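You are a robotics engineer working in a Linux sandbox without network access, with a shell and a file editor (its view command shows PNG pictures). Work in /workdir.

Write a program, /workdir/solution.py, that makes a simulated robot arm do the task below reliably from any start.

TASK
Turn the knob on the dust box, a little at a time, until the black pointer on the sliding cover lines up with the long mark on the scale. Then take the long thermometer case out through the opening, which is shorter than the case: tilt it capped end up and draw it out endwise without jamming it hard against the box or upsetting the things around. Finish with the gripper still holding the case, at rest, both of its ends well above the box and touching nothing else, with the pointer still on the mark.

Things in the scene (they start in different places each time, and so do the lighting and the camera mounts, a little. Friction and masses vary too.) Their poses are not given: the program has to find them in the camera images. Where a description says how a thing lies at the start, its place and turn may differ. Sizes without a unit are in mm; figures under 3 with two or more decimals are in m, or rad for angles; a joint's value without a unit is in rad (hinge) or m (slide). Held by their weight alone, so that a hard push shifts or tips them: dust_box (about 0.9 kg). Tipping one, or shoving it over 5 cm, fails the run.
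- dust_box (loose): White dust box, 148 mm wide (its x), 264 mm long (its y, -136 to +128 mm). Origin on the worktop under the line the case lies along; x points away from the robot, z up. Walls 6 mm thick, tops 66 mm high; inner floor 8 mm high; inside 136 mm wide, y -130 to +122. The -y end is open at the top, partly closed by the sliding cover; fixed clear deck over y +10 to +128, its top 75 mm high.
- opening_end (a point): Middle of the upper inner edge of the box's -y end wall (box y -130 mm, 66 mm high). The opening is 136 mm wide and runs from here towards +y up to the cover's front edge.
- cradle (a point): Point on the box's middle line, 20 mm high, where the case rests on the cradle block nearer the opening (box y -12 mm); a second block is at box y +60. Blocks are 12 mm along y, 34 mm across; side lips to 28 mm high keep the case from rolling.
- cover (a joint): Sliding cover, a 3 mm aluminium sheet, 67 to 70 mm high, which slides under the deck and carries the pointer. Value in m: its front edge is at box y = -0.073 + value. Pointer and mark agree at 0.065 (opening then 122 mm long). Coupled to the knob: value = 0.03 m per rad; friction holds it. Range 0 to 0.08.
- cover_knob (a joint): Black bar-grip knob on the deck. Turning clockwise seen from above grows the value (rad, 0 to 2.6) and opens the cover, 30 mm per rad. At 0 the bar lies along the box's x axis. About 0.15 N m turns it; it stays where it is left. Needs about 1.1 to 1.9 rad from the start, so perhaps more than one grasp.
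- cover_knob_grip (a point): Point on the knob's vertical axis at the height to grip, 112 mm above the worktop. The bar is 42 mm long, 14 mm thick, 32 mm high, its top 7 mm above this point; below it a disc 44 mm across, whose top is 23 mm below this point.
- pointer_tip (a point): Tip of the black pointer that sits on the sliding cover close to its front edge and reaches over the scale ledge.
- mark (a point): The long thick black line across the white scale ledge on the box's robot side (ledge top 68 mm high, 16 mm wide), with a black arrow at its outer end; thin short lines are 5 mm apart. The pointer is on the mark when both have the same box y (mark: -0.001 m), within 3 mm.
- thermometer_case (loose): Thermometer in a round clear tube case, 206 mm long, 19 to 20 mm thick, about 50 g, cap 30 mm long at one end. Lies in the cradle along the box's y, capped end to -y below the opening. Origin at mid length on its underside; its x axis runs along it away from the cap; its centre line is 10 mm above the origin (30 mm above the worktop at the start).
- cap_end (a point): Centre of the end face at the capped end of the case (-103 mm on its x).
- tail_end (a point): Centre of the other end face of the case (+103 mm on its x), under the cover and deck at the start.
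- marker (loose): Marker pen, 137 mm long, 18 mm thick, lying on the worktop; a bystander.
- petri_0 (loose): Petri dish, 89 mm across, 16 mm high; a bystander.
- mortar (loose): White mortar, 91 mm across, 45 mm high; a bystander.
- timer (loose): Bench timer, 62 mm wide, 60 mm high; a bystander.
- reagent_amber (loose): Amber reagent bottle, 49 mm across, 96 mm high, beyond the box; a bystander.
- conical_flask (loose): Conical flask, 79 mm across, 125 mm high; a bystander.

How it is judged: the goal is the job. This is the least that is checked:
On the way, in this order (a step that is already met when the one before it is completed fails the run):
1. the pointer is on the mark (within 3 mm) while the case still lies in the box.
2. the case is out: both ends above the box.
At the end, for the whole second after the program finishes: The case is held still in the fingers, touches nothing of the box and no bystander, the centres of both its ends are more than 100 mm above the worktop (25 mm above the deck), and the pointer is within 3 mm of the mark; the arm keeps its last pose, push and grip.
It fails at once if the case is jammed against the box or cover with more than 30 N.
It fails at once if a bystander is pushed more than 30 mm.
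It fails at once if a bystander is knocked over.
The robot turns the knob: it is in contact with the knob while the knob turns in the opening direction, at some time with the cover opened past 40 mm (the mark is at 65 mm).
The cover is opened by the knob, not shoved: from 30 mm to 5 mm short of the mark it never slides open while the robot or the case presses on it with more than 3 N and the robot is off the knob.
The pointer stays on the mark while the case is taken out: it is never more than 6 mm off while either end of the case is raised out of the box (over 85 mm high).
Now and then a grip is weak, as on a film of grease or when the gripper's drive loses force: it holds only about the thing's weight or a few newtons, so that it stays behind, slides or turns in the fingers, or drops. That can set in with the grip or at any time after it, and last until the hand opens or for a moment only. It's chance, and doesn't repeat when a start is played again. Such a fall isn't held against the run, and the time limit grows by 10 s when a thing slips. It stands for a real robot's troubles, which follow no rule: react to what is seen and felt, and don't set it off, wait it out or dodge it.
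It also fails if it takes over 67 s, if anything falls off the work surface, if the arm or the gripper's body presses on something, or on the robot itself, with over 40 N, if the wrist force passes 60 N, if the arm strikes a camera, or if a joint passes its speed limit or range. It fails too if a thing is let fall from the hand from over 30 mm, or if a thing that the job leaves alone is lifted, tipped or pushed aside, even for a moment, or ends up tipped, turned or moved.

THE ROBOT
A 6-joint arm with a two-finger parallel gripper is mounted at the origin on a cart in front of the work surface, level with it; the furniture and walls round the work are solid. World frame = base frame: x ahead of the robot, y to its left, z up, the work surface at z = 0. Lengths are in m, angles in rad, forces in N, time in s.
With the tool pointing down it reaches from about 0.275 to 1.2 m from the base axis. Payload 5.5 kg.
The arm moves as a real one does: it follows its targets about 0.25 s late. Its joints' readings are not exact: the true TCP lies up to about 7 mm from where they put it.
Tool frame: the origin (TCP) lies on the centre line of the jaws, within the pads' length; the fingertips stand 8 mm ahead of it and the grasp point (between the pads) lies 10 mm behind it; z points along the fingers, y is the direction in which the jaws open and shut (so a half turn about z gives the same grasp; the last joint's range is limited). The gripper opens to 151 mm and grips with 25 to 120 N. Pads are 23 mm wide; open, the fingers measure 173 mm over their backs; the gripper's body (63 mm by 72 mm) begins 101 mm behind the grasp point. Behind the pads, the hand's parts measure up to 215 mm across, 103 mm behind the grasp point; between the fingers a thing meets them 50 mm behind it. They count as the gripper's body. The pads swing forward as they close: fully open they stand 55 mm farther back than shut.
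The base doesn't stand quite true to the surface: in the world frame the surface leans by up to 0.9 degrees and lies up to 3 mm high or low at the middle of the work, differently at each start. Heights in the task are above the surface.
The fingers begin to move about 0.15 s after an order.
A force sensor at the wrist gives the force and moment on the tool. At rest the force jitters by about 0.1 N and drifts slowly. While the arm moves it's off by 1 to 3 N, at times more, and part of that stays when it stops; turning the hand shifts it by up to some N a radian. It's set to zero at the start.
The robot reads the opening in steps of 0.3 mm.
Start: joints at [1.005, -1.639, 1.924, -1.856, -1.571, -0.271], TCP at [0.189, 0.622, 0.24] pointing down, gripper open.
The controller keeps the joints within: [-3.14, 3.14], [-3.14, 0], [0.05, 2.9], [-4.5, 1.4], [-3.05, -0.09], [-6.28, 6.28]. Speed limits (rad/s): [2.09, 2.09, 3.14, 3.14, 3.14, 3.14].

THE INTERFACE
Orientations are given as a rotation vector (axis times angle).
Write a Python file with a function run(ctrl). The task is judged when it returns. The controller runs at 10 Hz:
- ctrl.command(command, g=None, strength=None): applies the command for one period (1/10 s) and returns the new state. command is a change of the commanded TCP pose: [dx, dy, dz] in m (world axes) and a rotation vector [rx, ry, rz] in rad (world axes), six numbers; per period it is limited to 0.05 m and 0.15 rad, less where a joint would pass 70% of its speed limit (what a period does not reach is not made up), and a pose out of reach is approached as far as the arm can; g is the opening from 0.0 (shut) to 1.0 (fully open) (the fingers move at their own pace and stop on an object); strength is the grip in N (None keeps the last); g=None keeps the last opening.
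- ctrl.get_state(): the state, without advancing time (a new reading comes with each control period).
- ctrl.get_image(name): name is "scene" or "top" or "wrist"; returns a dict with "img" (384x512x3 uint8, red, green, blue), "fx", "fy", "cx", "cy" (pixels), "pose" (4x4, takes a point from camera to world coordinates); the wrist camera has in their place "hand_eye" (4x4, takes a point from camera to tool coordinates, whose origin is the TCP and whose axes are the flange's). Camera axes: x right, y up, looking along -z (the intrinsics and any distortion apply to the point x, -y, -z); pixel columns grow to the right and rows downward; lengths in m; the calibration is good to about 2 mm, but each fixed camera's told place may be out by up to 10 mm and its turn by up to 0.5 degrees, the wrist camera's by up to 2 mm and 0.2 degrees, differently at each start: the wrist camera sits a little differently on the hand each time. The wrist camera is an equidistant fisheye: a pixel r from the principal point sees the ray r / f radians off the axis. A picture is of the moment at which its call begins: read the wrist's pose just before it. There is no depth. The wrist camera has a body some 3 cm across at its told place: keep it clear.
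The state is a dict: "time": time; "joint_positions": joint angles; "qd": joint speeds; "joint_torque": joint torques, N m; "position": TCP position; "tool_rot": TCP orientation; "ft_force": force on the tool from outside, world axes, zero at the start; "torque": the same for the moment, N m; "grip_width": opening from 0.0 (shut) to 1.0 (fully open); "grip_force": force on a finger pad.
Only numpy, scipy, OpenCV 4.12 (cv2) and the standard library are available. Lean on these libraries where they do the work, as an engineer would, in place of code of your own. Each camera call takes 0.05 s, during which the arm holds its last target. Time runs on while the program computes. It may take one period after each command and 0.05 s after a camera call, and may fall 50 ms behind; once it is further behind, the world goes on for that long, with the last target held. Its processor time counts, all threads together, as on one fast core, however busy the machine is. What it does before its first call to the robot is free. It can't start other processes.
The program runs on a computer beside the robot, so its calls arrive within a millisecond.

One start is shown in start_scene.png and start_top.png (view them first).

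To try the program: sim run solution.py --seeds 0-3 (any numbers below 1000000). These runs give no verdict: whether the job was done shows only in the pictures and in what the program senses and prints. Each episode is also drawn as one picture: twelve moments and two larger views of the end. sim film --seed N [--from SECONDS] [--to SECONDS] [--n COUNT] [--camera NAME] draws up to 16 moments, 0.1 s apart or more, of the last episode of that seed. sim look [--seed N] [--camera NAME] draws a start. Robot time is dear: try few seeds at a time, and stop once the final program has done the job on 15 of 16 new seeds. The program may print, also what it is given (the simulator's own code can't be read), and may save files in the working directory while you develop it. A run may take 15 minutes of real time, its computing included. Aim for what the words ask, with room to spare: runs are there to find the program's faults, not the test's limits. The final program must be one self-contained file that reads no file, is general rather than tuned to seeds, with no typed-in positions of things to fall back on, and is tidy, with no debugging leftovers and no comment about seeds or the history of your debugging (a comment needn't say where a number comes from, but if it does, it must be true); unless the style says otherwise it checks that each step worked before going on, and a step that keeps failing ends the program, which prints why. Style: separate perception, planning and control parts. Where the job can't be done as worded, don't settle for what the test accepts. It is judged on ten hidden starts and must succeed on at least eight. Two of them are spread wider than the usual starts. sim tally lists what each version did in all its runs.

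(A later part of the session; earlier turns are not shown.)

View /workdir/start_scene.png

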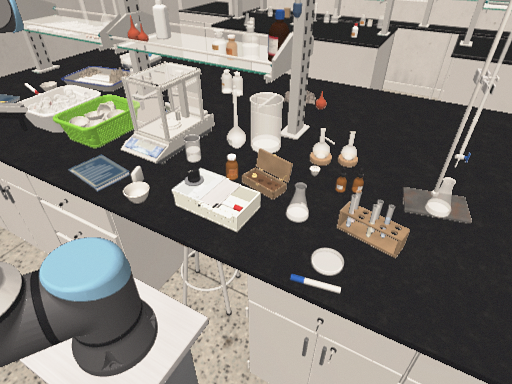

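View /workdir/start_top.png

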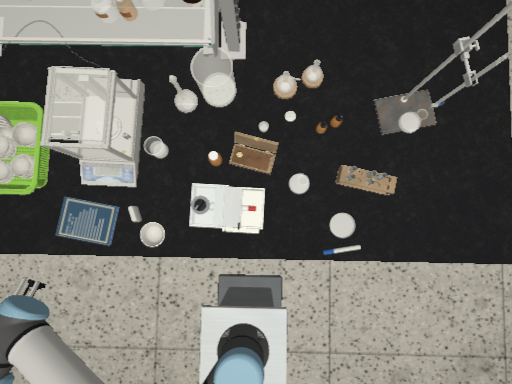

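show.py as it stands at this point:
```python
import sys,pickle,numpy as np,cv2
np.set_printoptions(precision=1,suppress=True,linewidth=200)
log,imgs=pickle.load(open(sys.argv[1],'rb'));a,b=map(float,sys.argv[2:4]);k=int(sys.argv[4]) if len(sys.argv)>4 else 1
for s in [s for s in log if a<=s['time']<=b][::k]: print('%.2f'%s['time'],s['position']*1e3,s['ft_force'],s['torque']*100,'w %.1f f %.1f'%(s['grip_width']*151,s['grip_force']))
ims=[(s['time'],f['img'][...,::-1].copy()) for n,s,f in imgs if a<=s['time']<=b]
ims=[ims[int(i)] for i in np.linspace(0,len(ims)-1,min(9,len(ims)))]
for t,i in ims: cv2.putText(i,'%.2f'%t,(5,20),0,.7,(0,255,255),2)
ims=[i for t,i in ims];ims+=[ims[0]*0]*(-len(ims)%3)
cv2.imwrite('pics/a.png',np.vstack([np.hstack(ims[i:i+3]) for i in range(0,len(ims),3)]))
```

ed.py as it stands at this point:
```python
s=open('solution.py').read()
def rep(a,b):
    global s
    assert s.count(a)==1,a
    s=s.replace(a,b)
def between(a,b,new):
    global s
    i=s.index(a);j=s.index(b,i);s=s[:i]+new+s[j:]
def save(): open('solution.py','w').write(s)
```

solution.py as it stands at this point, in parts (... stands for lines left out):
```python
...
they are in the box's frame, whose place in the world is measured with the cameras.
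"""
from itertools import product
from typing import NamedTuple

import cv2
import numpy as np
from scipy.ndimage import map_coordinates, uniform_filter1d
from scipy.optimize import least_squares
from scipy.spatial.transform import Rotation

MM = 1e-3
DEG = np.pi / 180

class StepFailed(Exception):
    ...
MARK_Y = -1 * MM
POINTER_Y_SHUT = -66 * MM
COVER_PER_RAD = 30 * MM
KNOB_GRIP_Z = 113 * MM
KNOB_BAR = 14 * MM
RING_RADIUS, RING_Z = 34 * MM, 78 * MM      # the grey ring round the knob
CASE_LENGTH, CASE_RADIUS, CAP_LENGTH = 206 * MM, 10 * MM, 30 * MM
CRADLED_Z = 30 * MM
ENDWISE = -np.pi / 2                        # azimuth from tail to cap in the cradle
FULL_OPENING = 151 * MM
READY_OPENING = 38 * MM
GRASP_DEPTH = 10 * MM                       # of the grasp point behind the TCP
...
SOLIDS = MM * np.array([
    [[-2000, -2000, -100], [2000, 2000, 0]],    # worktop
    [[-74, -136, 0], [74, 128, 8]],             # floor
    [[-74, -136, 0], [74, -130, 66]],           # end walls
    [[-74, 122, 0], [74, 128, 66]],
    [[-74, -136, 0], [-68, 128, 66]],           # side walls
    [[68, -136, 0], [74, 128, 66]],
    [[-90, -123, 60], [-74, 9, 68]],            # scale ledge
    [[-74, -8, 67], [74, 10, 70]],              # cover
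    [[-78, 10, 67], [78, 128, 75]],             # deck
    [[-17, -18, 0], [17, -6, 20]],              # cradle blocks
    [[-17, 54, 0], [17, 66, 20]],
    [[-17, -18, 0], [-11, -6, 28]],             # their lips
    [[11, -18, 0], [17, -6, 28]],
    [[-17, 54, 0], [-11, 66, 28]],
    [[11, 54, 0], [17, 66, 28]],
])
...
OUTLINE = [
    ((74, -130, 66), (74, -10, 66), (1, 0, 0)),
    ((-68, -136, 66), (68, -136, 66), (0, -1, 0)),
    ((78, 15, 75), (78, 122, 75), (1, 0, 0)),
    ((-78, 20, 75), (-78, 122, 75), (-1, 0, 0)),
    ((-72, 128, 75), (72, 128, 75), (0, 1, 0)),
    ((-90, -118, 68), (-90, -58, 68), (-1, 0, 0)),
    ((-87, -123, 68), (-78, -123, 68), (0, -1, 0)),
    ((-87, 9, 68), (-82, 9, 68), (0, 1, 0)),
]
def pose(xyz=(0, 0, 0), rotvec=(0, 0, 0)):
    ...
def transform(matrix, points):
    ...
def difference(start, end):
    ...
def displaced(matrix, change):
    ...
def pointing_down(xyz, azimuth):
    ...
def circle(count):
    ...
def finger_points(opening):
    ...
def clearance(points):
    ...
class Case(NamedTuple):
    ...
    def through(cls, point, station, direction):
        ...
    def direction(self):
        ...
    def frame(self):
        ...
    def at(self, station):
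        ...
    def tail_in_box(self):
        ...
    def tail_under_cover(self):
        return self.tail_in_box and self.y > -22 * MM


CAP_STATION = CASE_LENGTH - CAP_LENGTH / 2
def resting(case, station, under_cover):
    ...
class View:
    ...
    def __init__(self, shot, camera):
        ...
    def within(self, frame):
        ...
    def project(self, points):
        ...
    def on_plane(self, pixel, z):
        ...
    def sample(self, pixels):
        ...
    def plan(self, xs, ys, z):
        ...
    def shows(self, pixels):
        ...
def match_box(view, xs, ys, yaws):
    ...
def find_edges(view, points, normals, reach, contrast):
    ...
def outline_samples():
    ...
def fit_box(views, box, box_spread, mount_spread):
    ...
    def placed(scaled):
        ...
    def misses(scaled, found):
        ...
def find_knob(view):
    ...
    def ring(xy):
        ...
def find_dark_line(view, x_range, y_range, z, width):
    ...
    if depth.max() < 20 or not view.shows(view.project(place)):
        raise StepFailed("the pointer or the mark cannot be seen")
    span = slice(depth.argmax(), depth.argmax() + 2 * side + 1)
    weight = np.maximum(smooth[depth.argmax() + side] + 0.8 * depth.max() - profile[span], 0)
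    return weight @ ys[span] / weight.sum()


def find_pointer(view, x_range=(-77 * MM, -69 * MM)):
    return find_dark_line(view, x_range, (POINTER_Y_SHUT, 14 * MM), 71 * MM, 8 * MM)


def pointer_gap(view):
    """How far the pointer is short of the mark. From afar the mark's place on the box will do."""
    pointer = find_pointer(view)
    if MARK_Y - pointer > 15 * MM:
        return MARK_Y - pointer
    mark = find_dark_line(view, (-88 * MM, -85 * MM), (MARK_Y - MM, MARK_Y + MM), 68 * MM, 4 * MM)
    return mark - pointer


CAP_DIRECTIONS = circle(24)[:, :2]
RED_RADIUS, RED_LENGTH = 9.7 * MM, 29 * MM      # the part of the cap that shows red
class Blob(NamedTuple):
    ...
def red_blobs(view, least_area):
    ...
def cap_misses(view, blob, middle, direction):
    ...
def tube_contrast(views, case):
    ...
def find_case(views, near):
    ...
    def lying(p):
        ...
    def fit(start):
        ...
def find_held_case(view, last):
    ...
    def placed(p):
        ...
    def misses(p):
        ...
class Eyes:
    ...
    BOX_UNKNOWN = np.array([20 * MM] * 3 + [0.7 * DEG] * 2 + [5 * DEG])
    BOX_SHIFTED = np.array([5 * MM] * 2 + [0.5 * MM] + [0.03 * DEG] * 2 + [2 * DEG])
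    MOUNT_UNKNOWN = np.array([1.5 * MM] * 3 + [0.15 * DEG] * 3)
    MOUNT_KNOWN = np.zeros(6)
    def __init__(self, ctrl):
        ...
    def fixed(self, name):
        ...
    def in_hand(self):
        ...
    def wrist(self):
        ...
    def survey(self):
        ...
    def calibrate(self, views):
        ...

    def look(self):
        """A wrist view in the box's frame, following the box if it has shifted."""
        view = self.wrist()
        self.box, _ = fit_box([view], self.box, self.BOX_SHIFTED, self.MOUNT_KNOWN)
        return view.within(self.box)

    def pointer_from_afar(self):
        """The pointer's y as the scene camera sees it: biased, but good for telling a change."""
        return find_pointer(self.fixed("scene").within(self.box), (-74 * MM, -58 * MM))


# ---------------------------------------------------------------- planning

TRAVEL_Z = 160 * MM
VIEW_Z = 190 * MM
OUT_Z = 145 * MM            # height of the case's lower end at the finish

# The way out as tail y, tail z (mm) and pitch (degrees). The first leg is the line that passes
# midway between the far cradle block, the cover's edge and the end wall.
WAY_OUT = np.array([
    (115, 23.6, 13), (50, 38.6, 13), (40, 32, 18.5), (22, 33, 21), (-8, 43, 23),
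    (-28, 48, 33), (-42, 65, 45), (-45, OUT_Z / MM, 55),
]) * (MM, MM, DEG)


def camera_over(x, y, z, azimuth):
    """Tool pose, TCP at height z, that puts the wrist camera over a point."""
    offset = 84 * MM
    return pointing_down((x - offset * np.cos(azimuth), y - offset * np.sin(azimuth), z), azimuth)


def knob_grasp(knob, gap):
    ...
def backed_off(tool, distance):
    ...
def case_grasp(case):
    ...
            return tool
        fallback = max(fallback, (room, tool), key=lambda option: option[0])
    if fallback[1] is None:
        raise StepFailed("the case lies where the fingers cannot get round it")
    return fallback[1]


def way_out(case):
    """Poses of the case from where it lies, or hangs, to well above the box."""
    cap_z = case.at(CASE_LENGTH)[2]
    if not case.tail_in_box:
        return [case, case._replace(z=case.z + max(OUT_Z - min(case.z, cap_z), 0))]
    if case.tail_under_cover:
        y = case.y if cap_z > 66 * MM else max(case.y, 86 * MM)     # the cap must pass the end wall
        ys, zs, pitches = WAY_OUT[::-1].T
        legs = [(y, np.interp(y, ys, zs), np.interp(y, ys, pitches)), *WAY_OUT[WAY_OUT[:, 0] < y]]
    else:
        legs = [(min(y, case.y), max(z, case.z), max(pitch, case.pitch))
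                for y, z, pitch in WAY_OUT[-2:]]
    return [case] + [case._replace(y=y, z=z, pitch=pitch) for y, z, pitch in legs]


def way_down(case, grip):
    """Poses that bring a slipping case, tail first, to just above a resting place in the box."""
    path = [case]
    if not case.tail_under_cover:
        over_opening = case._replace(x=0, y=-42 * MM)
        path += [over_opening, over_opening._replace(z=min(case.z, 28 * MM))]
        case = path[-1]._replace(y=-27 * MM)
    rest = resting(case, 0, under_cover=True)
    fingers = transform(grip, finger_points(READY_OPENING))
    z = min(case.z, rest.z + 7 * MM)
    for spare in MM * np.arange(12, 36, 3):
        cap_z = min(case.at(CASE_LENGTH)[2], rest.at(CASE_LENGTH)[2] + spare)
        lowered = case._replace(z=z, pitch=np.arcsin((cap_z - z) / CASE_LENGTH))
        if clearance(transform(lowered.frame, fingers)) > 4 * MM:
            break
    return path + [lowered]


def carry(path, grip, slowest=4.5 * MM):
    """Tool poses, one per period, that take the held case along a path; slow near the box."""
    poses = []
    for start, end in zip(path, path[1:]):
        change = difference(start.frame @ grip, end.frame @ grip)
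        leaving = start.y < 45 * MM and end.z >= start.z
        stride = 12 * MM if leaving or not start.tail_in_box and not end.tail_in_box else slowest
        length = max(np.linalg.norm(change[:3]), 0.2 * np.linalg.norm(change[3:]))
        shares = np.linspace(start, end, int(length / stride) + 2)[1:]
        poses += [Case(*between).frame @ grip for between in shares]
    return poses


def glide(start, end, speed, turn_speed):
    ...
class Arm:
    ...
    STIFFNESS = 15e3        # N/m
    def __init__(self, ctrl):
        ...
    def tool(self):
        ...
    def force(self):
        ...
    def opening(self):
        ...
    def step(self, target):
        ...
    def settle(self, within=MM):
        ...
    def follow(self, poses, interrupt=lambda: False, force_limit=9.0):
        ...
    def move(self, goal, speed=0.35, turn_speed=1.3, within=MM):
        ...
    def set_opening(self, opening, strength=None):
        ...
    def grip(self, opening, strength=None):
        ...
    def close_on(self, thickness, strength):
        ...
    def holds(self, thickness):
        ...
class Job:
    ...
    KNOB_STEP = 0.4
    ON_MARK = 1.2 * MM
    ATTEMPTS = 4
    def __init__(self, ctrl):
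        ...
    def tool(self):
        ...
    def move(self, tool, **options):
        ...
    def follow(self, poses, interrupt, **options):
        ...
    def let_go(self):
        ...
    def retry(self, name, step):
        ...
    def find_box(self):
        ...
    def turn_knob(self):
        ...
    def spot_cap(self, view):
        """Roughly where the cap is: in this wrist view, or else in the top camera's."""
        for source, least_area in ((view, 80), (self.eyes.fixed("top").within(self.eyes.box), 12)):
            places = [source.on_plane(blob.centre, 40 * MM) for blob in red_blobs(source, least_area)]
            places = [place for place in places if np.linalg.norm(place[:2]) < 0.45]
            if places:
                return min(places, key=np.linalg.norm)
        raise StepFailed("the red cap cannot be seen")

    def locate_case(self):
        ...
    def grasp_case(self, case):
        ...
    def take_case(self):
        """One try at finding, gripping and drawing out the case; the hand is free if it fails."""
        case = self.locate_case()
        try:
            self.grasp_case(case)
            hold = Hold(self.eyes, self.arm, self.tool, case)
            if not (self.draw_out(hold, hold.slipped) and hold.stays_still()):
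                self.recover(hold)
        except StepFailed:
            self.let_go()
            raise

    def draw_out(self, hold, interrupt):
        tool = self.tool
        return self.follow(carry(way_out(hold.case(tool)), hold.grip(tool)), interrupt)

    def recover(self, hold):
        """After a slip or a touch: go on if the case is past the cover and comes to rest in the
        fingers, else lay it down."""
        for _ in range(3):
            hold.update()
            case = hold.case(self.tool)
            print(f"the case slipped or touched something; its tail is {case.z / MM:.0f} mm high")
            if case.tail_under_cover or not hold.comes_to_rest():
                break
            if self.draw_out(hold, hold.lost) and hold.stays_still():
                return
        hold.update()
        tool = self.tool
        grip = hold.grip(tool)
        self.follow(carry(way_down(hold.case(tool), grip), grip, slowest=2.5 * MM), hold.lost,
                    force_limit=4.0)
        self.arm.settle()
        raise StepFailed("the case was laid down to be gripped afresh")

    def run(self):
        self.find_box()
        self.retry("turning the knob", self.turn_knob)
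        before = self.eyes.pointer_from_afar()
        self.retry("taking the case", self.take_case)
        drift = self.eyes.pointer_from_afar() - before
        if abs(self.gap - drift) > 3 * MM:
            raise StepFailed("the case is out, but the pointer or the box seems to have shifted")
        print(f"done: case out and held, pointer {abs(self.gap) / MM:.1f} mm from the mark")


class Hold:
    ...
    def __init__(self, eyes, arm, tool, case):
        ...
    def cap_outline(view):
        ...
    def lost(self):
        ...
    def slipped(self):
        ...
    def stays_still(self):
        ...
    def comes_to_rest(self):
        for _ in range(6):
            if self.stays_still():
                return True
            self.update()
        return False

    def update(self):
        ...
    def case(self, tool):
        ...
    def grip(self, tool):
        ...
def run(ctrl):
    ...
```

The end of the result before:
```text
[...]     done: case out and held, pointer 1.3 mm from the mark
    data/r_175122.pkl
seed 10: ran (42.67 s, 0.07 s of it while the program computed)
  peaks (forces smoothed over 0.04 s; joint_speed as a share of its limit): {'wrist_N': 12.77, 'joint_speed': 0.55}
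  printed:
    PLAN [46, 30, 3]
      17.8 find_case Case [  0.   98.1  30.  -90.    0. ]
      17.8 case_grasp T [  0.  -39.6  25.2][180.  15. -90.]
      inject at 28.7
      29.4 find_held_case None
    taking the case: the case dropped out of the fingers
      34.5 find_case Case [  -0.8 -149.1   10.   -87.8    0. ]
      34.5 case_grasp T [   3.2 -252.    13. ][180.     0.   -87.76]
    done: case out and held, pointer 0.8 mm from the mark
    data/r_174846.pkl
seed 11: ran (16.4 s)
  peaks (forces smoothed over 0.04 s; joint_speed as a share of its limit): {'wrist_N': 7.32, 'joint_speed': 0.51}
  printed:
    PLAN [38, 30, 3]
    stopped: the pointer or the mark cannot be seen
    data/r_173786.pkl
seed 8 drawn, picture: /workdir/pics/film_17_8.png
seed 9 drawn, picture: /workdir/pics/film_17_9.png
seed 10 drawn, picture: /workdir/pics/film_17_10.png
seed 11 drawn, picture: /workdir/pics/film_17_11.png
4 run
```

```bash
cd /workdir; python3 show.py data/r_173786.pkl 0 17 1000; cp pics/a.png pics/b.png; sim film --seed 10 --from 28.5 --to 42.5 --n 16;  python3 show.py data/r_174846.pkl 28.6 40 3; python3 show.py data/r_175122.pkl 13 19 1000
```

View /workdir/pics/b.png

View /workdir/pics/a.png

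```text
0.15 [188.9 622.  240. ] [-0.   0.  -0.1] [ 0.1 -0.   0.3] w 150.9 f 0.0
picture: /workdir/pics/part_0_10.png
28.65 [ 510.8 -188.2  209.4] [-0.1  0.2 -1.8] [184.1 -44.5  -1.4] w 15.4 f 50.2
29.10 [ 512.3 -183.4  240.5] [0.8 0.  0.1] [183.3 -43.9  -1.1] w 29.9 f 0.0
29.45 [ 511.9 -184.2  235.6] [ 0.3 -0.2 -0.2] [188.2 -44.3  -2. ] w 0.8 f 0.0
29.75 [ 511.9 -184.3  234.5] [-0.1 -0.4  0.1] [186.3 -43.6  -0.9] w 37.2 f 0.0
30.05 [ 511.9 -184.4  234.3] [-0.  -0.4  0.1] [187.  -44.1  -0.9] w 38.0 f 0.0
30.35 [ 511.5 -176.1  231.6] [ 0.7 -1.3 -1.1] [173.6 -45.6   0.1] w 38.0 f 0.0
30.65 [ 509.1 -128.2  216.6] [ 1.5  0.8 -1. ] [117.6 -33.   -0.5] w 38.0 f 0.0
30.95 [507.1 -65.2 199.8] [ 0.   0.1 -0.7] [44.6 -9.3 -1.2] w 38.0 f 0.0
31.25 [507.8 -38.4 195.3] [ 0.1 -0.5 -0.5] [ 3.9 -5.6  0.5] w 38.0 f 0.0
31.65 [508.1 -34.6 195. ] [0.  0.2 0. ] [ 2.2 -5.6  0.9] w 38.0 f 0.0
31.95 [503.9 -52.7 195. ] [ 1.2 -0.4  0.5] [15.6 -7.  -2.1] w 38.0 f 0.0
32.25 [ 490.3 -114.4  195.1] [ 0.8 -0.2 -1.5] [ 4.4 -5.1  1.6] w 38.0 f 0.0
32.55 [ 471.8 -193.6  195.3] [-0.4 -0.9 -1.2] [-12.7  -1.9  -0.2] w 38.0 f 0.0
32.85 [ 457.5 -249.3  195.5] [ 0.7 -1.3 -1.2] [-20.9   2.    0.8] w 38.0 f 0.0
33.15 [ 453.5 -263.2  195.4] [-0.5 -0.3 -0.1] [-6.2 -3.4  1.3] w 38.0 f 0.0
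33.50 [ 456.3 -265.6  195.4] [-1.   0.6 -0.2] [ 2.  17.6  0.8] w 38.0 f 0.0
33.80 [ 496.6 -275.1  195.7] [ 0.4 -0.7 -0.1] [ -6.5 -12.5   1.3] w 38.0 f 0.0
34.10 [ 526.2 -281.   194.9] [ 0.8 -0.9  0.2] [ -4.3 -10.8   0. ] w 38.0 f 0.0
34.40 [ 530.6 -281.9  194.7] [-0.  -0.5  0.5] [-1.5 -3.1  1.3] w 38.0 f 0.0
34.82 [ 524.9 -285.5  182.6] [ 0.9 -1.7  0.2] [  3.8 -12.9  -0.1] w 38.0 f 0.0
35.12 [ 499.3 -297.6  134.3] [-1.9 -2.1 -1.4] [-7.8  8.1 -0.7] w 38.0 f 0.0
35.42 [ 489.7 -301.6  117.3] [-0.6 -0.1 -0.2] [-4.2 -0.9  1.6] w 38.0 f 0.0
35.72 [ 488.7 -302.2  111.5] [-0.4  0.2  1.1] [-2.1 -1.4 -0.4] w 38.0 f 0.0
36.02 [ 488.5 -302.4   87.5] [ 0.3 -0.2  0.4] [-1.7 -2.3  0.2] w 38.0 f 0.0
36.32 [ 488.1 -302.3   53.7] [ 0.4 -0.1  1.1] [-1.9 -2.2  0.2] w 38.0 f 0.0
36.62 [ 487.7 -302.    33.9] [ 0.6 -0.2 -0.1] [-3.3 -2.6  0.2] w 38.0 f 0.0
36.92 [ 487.8 -302.1   29.1] [-0.4 -0.3  0.6] [-0.7 -2.   0.6] w 38.0 f 0.0
37.22 [ 487.7 -302.1   22.3] [0.1 0.1 0.4] [-2.3 -2.7  0.3] w 38.0 f 0.0
37.52 [ 487.6 -302.1   18.6] [0.2 0.  0.3] [-4.4 -3.1 -0. ] w 38.0 f 0.0
37.82 [ 487.6 -302.1   18.1] [-0.2 -0.1 -0.1] [-3.6 -3.9  0.8] w 31.6 f 0.0
38.12 [ 488.2 -302.6   18.7] [0.2 1.8 9.2] [57.   3.4 -2.7] w 14.2 f 50.9
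38.42 [ 488.1 -302.5   18.7] [1.4 0.  4.5] [-16.  -51.8  -1. ] w 14.2 f 50.5
38.82 [ 487.7 -302.1   24.4] [ 0.1 -0.2 -1.1] [-4.8 -3.7 -0.6] w 14.2 f 50.8
39.27 [ 488.3 -302.4   55.2] [-1.3 -0.1 -1.5] [-3.7 -4.1  1.3] w 14.2 f 50.8
39.72 [ 488.6 -302.5   88.9] [-0.5 -0.7 -1.8] [-3.  -4.5  0.6] w 14.2 f 50.8
13.00 [524.   26.1 106.2] [ 2.   1.  -0.8] [ 42.4 -82.8  16.4] w 12.0 f 39.8
```

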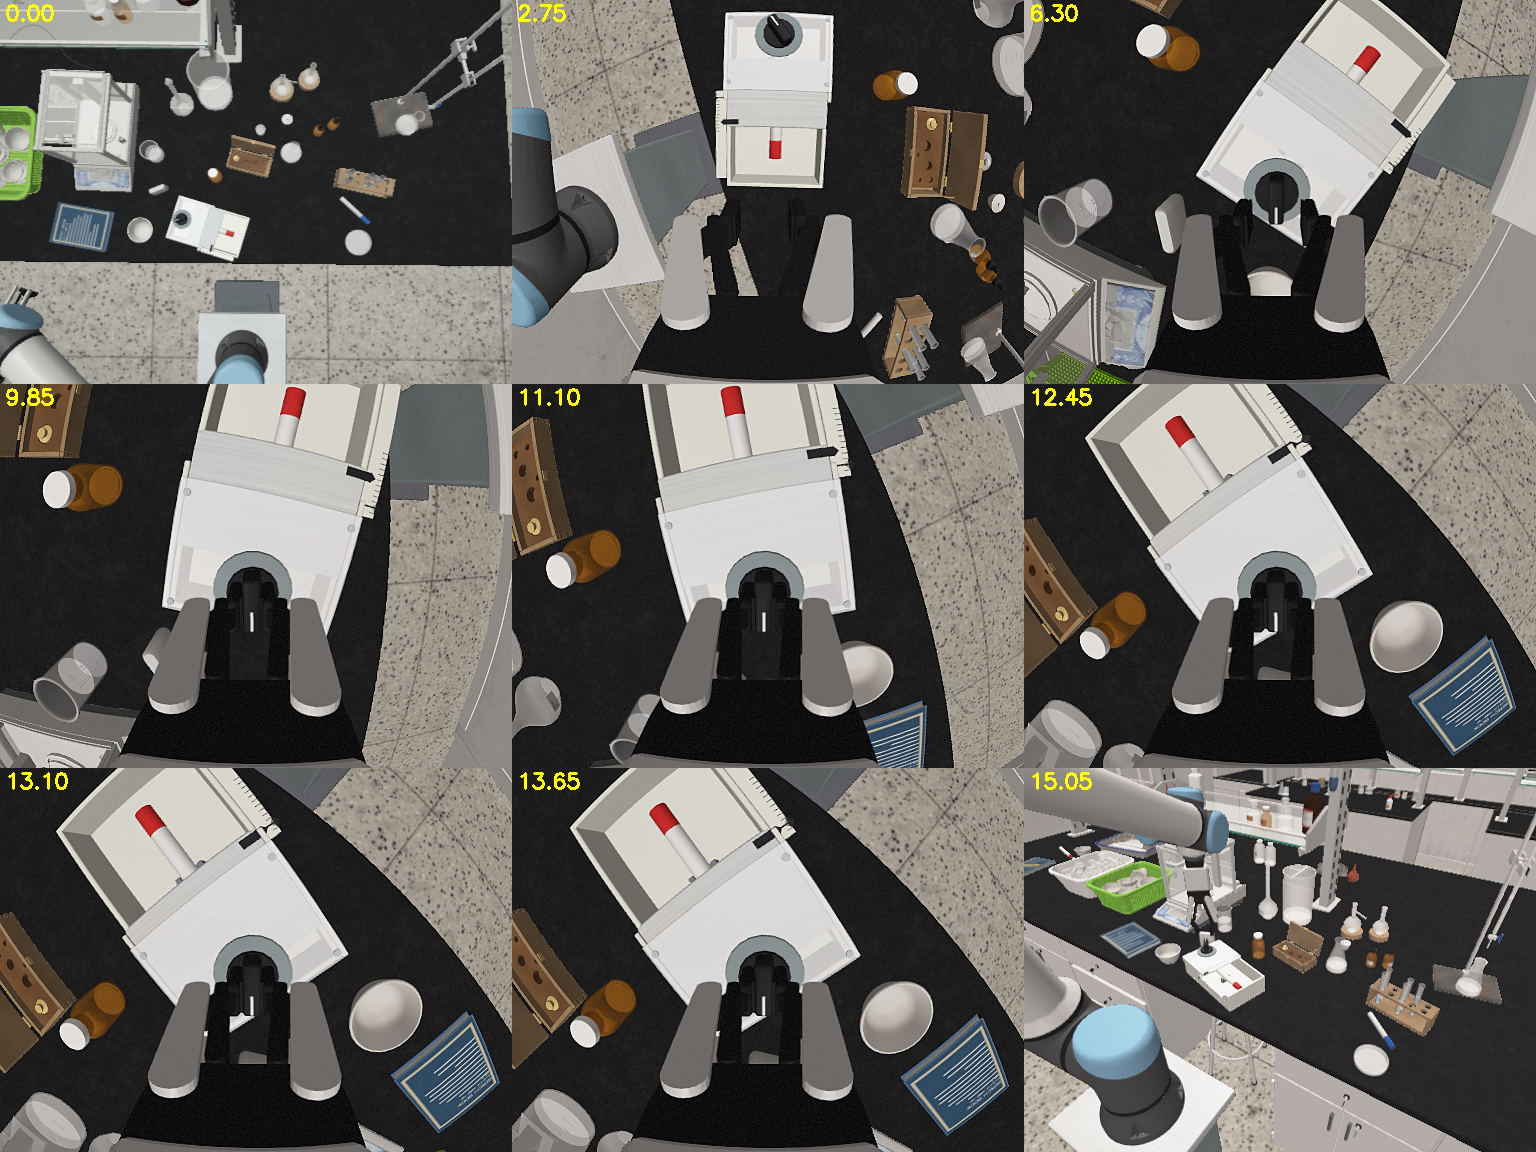

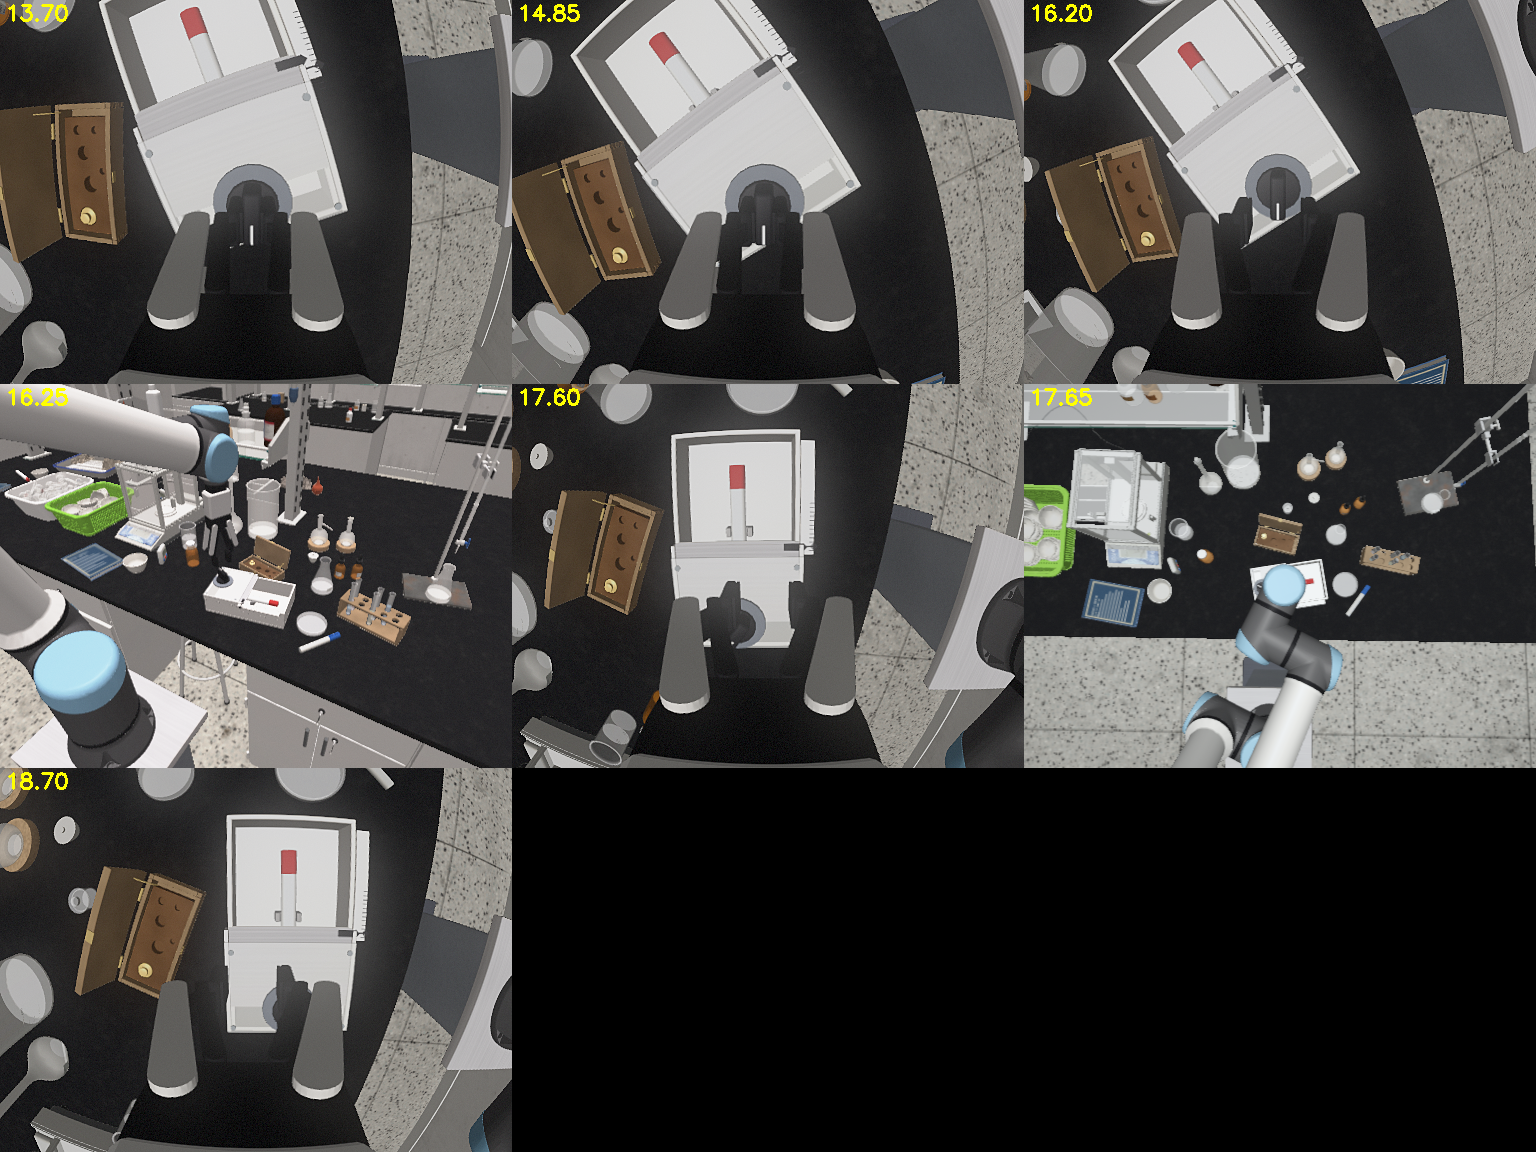

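```bash
cd /workdir; cat > replay.py <<'E'
from solution import *
import pickle
class Fake:
    def __init__(s,fn): s.log,s.imgs=pickle.load(open(fn,'rb')); s.i=0
    def get_state(s): return s.imgs[s.i][1]
    def get_image(s,n):
        assert s.imgs[s.i][0]==n; s.i+=1; return s.imgs[s.i-1][2]
def start(fn):
    c=Fake(fn);e=Eyes(c);f=e.survey();e.calibrate([f,e.wrist()]);return c,e
E
cat > t5.py <<'E'
from replay import *
import glob
np.set_printoptions(precision=1,suppress=True,linewidth=200)
rows=[]
for fn in sorted(glob.glob('data/r_*.pkl'))[3:]:
    c,e=start(fn);k=[i for i,x in enumerate(c.imgs) if x[0]=='scene'];t=[];o=[]
    for i in (k[0]-2,k[0]-1,k[0]+1):
        if i>=len(c.imgs): t.append(t[0]*0);continue
        c.i=i;v=e.look();t.append(v.plan(MM*np.arange(-100,-50,.25),MM*np.arange(-25,25,.25),.070))
        o.append([find_pointer(v,r)*1e3 for r in ((-.077,-.069),(-.0735,-.0685),(-.068,-.060))]+[(pointer_gap(v)+find_pointer(v))*1e3])
    for i in (k[0],k[-1]):
        c.i=i;v=e.fixed('scene').within(e.box);t.append(v.plan(MM*np.arange(-110,90,1),MM*np.arange(-100,100,1),.070))
    print(fn,np.array(o).ravel());rows.append(np.vstack(t))
cv2.imwrite('pics/a.png',np.hstack(rows[-9:]))
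E
python3 t5.py
```

View /workdir/pics/a.png

View /workdir/pics/part_0_10.png

```text
data/r_167746.pkl [-1.2 -0.9 -0.9 -1.5 -1.1 -0.7 -0.6 -1.1 -1.2 -0.7 -0.5 -1.1]
data/r_169524.pkl [-0.9 -0.6 -0.5 -1.1 -0.6 -0.4 -0.3 -0.8 -0.9 -0.6 -0.6 -1.2]
data/r_169663.pkl [-1.8 -1.4 -1.5 -2.  -1.4 -1.  -0.9 -1.3 -1.2 -0.9 -0.9 -1. ]
data/r_169796.pkl [-1.3 -0.9 -0.9 -1.5 -1.1 -0.8 -0.8 -1.3 -1.2 -0.8 -0.6 -1.1]
data/r_170307.pkl [-1.3 -1.  -0.9 -1.6 -1.2 -0.8 -0.7 -1.2 -1.2 -0.8 -0.6 -1.1]
data/r_170776.pkl [-1.7 -1.3 -1.2 -1.3 -1.4 -1.  -0.9 -1.3 -1.3 -0.9 -0.9 -1.2]
data/r_170881.pkl [-2.1 -1.8 -1.6 -2.2 -1.3 -1.  -1.  -1.6 -1.4 -1.  -0.8 -1.3]
data/r_173786.pkl [-0.9 -0.6 -0.6 -1.2 -1.  -0.6 -0.6 -1.2]
data/r_174846.pkl [-1.9 -1.5 -1.3 -1.3 -1.6 -1.  -1.  -1.2 -1.5 -1.  -1.  -0.9]
data/r_175067.pkl [-1.1 -0.8 -0.8 -1.7 -0.6 -0.4 -0.3 -1.2 -0.8 -0.3 -0.1 -0.7]
data/r_175122.pkl [-1.3 -0.8 -0.8 -1.1 -1.4 -0.9 -0.8 -1.1 -1.3 -0.6 -0.4 -0.8]
[ WARN:0@12.893] global loadsave.cpp:1063 imwrite_ Unsupported depth image for selected encoder is fallbacked to CV_8U.
```

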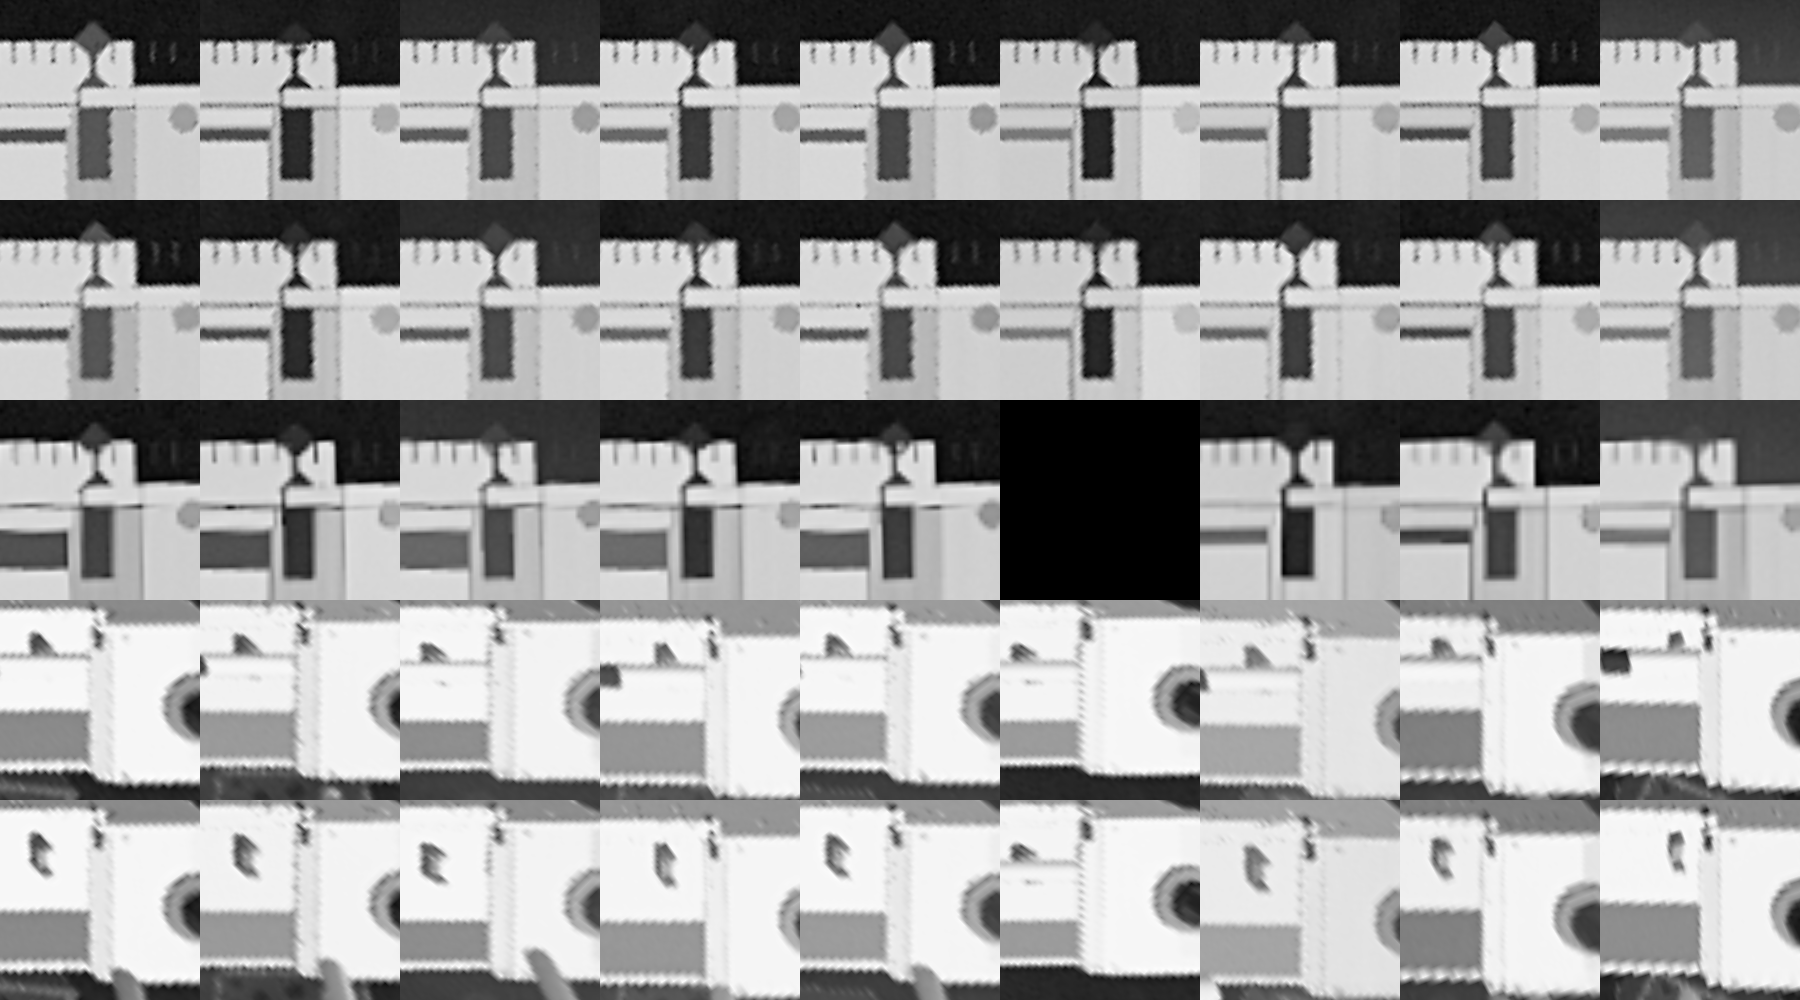

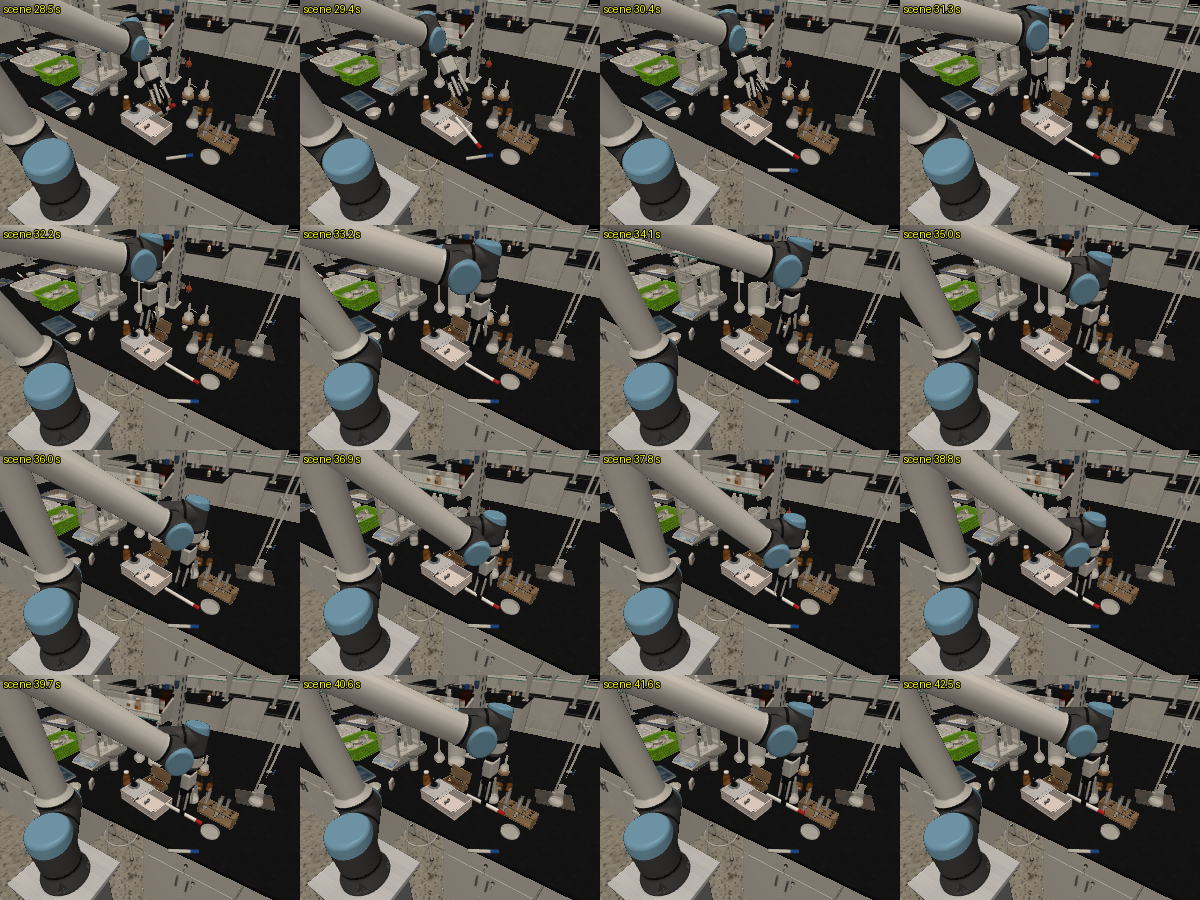

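```bash
cd /workdir; python3 - <<'E'
from ed import *
between('def find_pointer','def pointer_gap','''def find_pointer(view):
    return find_dark_line(view, (-73 * MM, -68 * MM), (POINTER_Y_SHUT, 14 * MM), 71 * MM, 8 * MM)


''')
between('    def pointer_from_afar','# ---------------------------------------------------------------- planning','''    def cover_from_afar(self):
        """The y of the cover's edge against the far wall in the scene picture: biased, but good
        for telling a change while the hand hides the pointer from the wrist camera."""
        ys = MM * np.arange(-45, 20, 0.5)
        plan = self.fixed("scene").within(self.box).plan(MM * np.arange(20, 45), ys, 70 * MM)
        return ys[gaussian_filter1d(plan.mean(axis=0), 4, order=1).argmax()]


''')
rep("import map_coordinates, uniform","import gaussian_filter1d, map_coordinates, uniform")
s2=None
rep("before = self.eyes.pointer_from_afar()","before = self.eyes.cover_from_afar()")
rep("drift = self.eyes.pointer_from_afar() - before","drift = self.eyes.cover_from_afar() - before")
rep("but the pointer or the box","but the cover or the box")
between('OUT_Z = 145','def camera_over','''OUT_Z = 140 * MM            # height of the case's lower end at the finish

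# The way out as tail y, tail z (mm) and pitch (degrees). The first leg is the line that passes
# midway between the far cradle block, the cover's edge and the end wall. Once the tail is above
# the cover the case levels out over the box, which would catch it if it slipped.
DRAW = np.array([(115, 23.6, 13), (50, 38.6, 13), (40, 32, 18.5), (22, 33, 21), (-8, 43, 24),
                 (-21, 50, 27)]) * (MM, MM, DEG)
RISE = np.array([(-21, 92, 22), (35, OUT_Z / MM, 3)]) * (MM, MM, DEG)


''')
rep("self.y > -22 * MM","self.y > -15 * MM")
between('def way_out','def carry','''def way_out(case):
    """Poses of the case from where it is to well above the box."""
    cap_z = case.at(CASE_LENGTH)[2]
    lengthwise = np.cos(case.azimuth - ENDWISE) > 0.85
    if not (case.tail_under_cover or case.tail_in_box and lengthwise):
        return [case, case._replace(z=case.z + max(OUT_Z - min(case.z, cap_z), 0))]
    if case.y > DRAW[-1, 0]:
        y = case.y if cap_z > 66 * MM else max(case.y, 86 * MM)     # the cap must pass the end wall
        ys, zs, pitches = DRAW[::-1].T
        legs = [(y, np.interp(y, ys, zs), np.interp(y, ys, pitches)), *DRAW[DRAW[:, 0] < y]]
    else:
        legs = [(case.y, max(case.z, DRAW[-1, 1]), case.pitch)]
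    return [case] + [case._replace(y=y, z=z, pitch=pitch) for y, z, pitch in [*legs, *RISE]]


def tail_drop(case):
    """How far the tail is above whatever is below it."""
    return case.z - resting(case, 0, case.tail_in_box).z


def way_down(case, grip):
    """Poses that bring a slipping case to just above a resting place below it."""
    placed = case
    if case.tail_in_box:                        # any further out it would tip over the end wall
        placed = case._replace(y=max(case.y, -27 * MM))
    rest = resting(placed, 0, case.tail_in_box)
    fingers = transform(grip, finger_points(READY_OPENING))
    z = min(case.z, rest.z + 7 * MM)
    for spare in MM * np.arange(12, 36, 3):
        cap_z = min(case.at(CASE_LENGTH)[2], rest.at(CASE_LENGTH)[2] + spare)
        lowered = placed._replace(z=z, pitch=np.arcsin((cap_z - z) / CASE_LENGTH))
        if clearance(transform(lowered.frame, fingers)) > 4 * MM:
            break
    return [case, lowered]


''')
between('        leaving = start.y','        length = max(','''        stride = 10 * MM if end.z >= start.z and (start.y < 45 * MM or start.z > 68 * MM) else slow
''')
rep("def carry(path, grip, slowest=4.5 * MM):","def carry(path, grip, slow=4.5 * MM):")
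rep("slowest=2.5 * MM","slow=3 * MM")
between('        """After a slip or a touch','        hold.update()\n        tool','''        """After a slip or a touch: go on if the fingers still carry the case clear of the box,
        else lay it down."""
        for _ in range(3):
            still = hold.comes_to_rest()
            hold.update()
            case = hold.case(self.tool)
            print(f"the case slipped or touched something; its tail is {case.z / MM:.0f} mm high")
            if not still or case.tail_under_cover or tail_drop(case) < 15 * MM:
                break
            if self.draw_out(hold) and hold.stays_still():
                return
''')
rep("self.draw_out(hold, hold.slipped)","self.draw_out(hold)")
rep("def draw_out(self, hold, interrupt):","def draw_out(self, hold):")
rep("hold.grip(tool)), interrupt)","hold.grip(tool)), hold.slipped)")
rep('''        for _ in range(6):
            if self.stays_still():
                return True
            self.update()
''','''        for _ in range(4):
            self.update()
            if self.stays_still():
                return True
''')
rep('''        """Roughly where the cap is: in this wrist view, or else in the top camera's."""
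        for source, least_area in ((view, 80), (self.eyes.fixed("top").within(self.eyes.box), 12)):
            places = [source.on_plane(blob.centre, 40 * MM) for blob in red_blobs(source, least_area)]
''','''        """Roughly where the cap is: in this wrist view, or else in the top camera's."""
        for least_area in (80, 12):
            source = view if least_area > 12 else self.eyes.fixed("top").within(self.eyes.box)
            places = [source.on_plane(blob.centre, 40 * MM) for blob in red_blobs(source, least_area)]
''')
save()
E
cat > t6.py <<'E'
from solution import *
np.set_printoptions(precision=0,suppress=True,linewidth=220)
S=np.array([[s,.0097*np.cos(a),.0097*np.sin(a)] for s in np.linspace(0,.206,207) for a in np.arange(8)*np.pi/4])
for x,y,az,u in ((0,103,-90,1),(0,80,-90,1),(0,62,-90,1),(0,45,-90,1),(0,10,-90,1),(0,-12,-90,1),(0,-28,-90,1),(35,90,-90,1),(0,20,-70,1),(0,35,-90,0)):
    c=resting(Case(x*MM,y*MM,.03,az*DEG,0),0,u)
    try: g=case_grasp(c)
    except StepFailed as e: print(x,y,e);continue
    grip=np.linalg.inv(c.frame)@g;ps=carry(way_out(c),grip)
    print(np.array(c)*[1e3,1e3,1e3,57.3,57.3],g[:3,3]*1e3,len(ps));print('  ',np.array([clearance(transform(p@np.linalg.inv(grip),S)) for p in ps])*1e3,min(clearance(transform(p,finger_points(.02))) for p in ps)*1e3)
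E
python3 t6.py
```

```text
[  0. 103.  30. -90.   0.] [  0. -39.  25.] 48
   [ 1.  1.  2.  2.  2.  3.  3.  4.  4.  4.  4.  4.  4.  4.  4.  4.  4.  4.  4.  4.  4.  4.  4.  4.  6.  6.  7.  7.  8. 10.  9.  9.  8.  8. 10. 12. 12.  9. 12. 17. 21. 21. 26. 30. 35. 42. 48. 55.] 7.28093682663528
[  0.  80.  40. -90.  -6.] [  0. -37.  24.] 48
   [ 2.  3.  4.  4.  5.  5.  4.  4.  4.  4.  4.  4.  4.  4.  4.  4.  4.  4.  4.  4.  4.  4.  4.  4.  6.  6.  7.  7.  8. 10.  9.  9.  8.  8. 10. 12. 12.  9. 12. 17. 21. 21. 26. 30. 35. 42. 48. 55.] 5.370466946420503
[  0.  62.  85. -90. -19.] [  0. -35.  46.] 13
   [-4. -3. -3. -3. -1.  0.  8. 18. 27. 37. 46. 55. 65.] 15.388413286729644
[  0.  45.  18. -90.  19.] [  0. -53.  45.] 25
   [ 3.  5.  6.  7.  8.  8. 10.  9.  9.  8.  8. 10. 12. 12.  9. 12. 17. 21. 21. 26. 30. 35. 42. 48. 55.] 16.165207545060227
[  0.  10.  24. -90.  21.] [  0. -86.  56.] 17
   [ 4.  9.  8. 10. 12. 12.  9. 12. 17. 21. 21. 26. 30. 35. 42. 48. 55.] 16.019518224313252
[  0. -12.  30. -90.  22.] [   0. -108.   63.] 16
   [ 4.  7. 12. 11. 12.  9. 12. 17. 21. 21. 26. 30. 35. 42. 48. 55.] 10.68122039839245
[  0. -28.  17. -90.  31.] [   0. -141.   78.] 14
   [ 7. 11. 16. 17. 13. 17. 21. 21. 26. 30. 35. 42. 48. 55.] 12.605656925232518
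35 90 the case lies where the fingers cannot get round it
[  0.  20.  29. -70.  17.] [ 46. -98.  62.] 19
   [ 3.  6.  7.  8.  8.  9. 12. 12.  8. 10. 14. 20. 21. 26. 30. 35. 42. 48. 55.] 4.996261127888218
[  0.  35.  86. -90.  -4.] [  0. -68.  75.] 7
   [10. 19. 28. 38. 47. 57. 66.] 48.18172254024812
```

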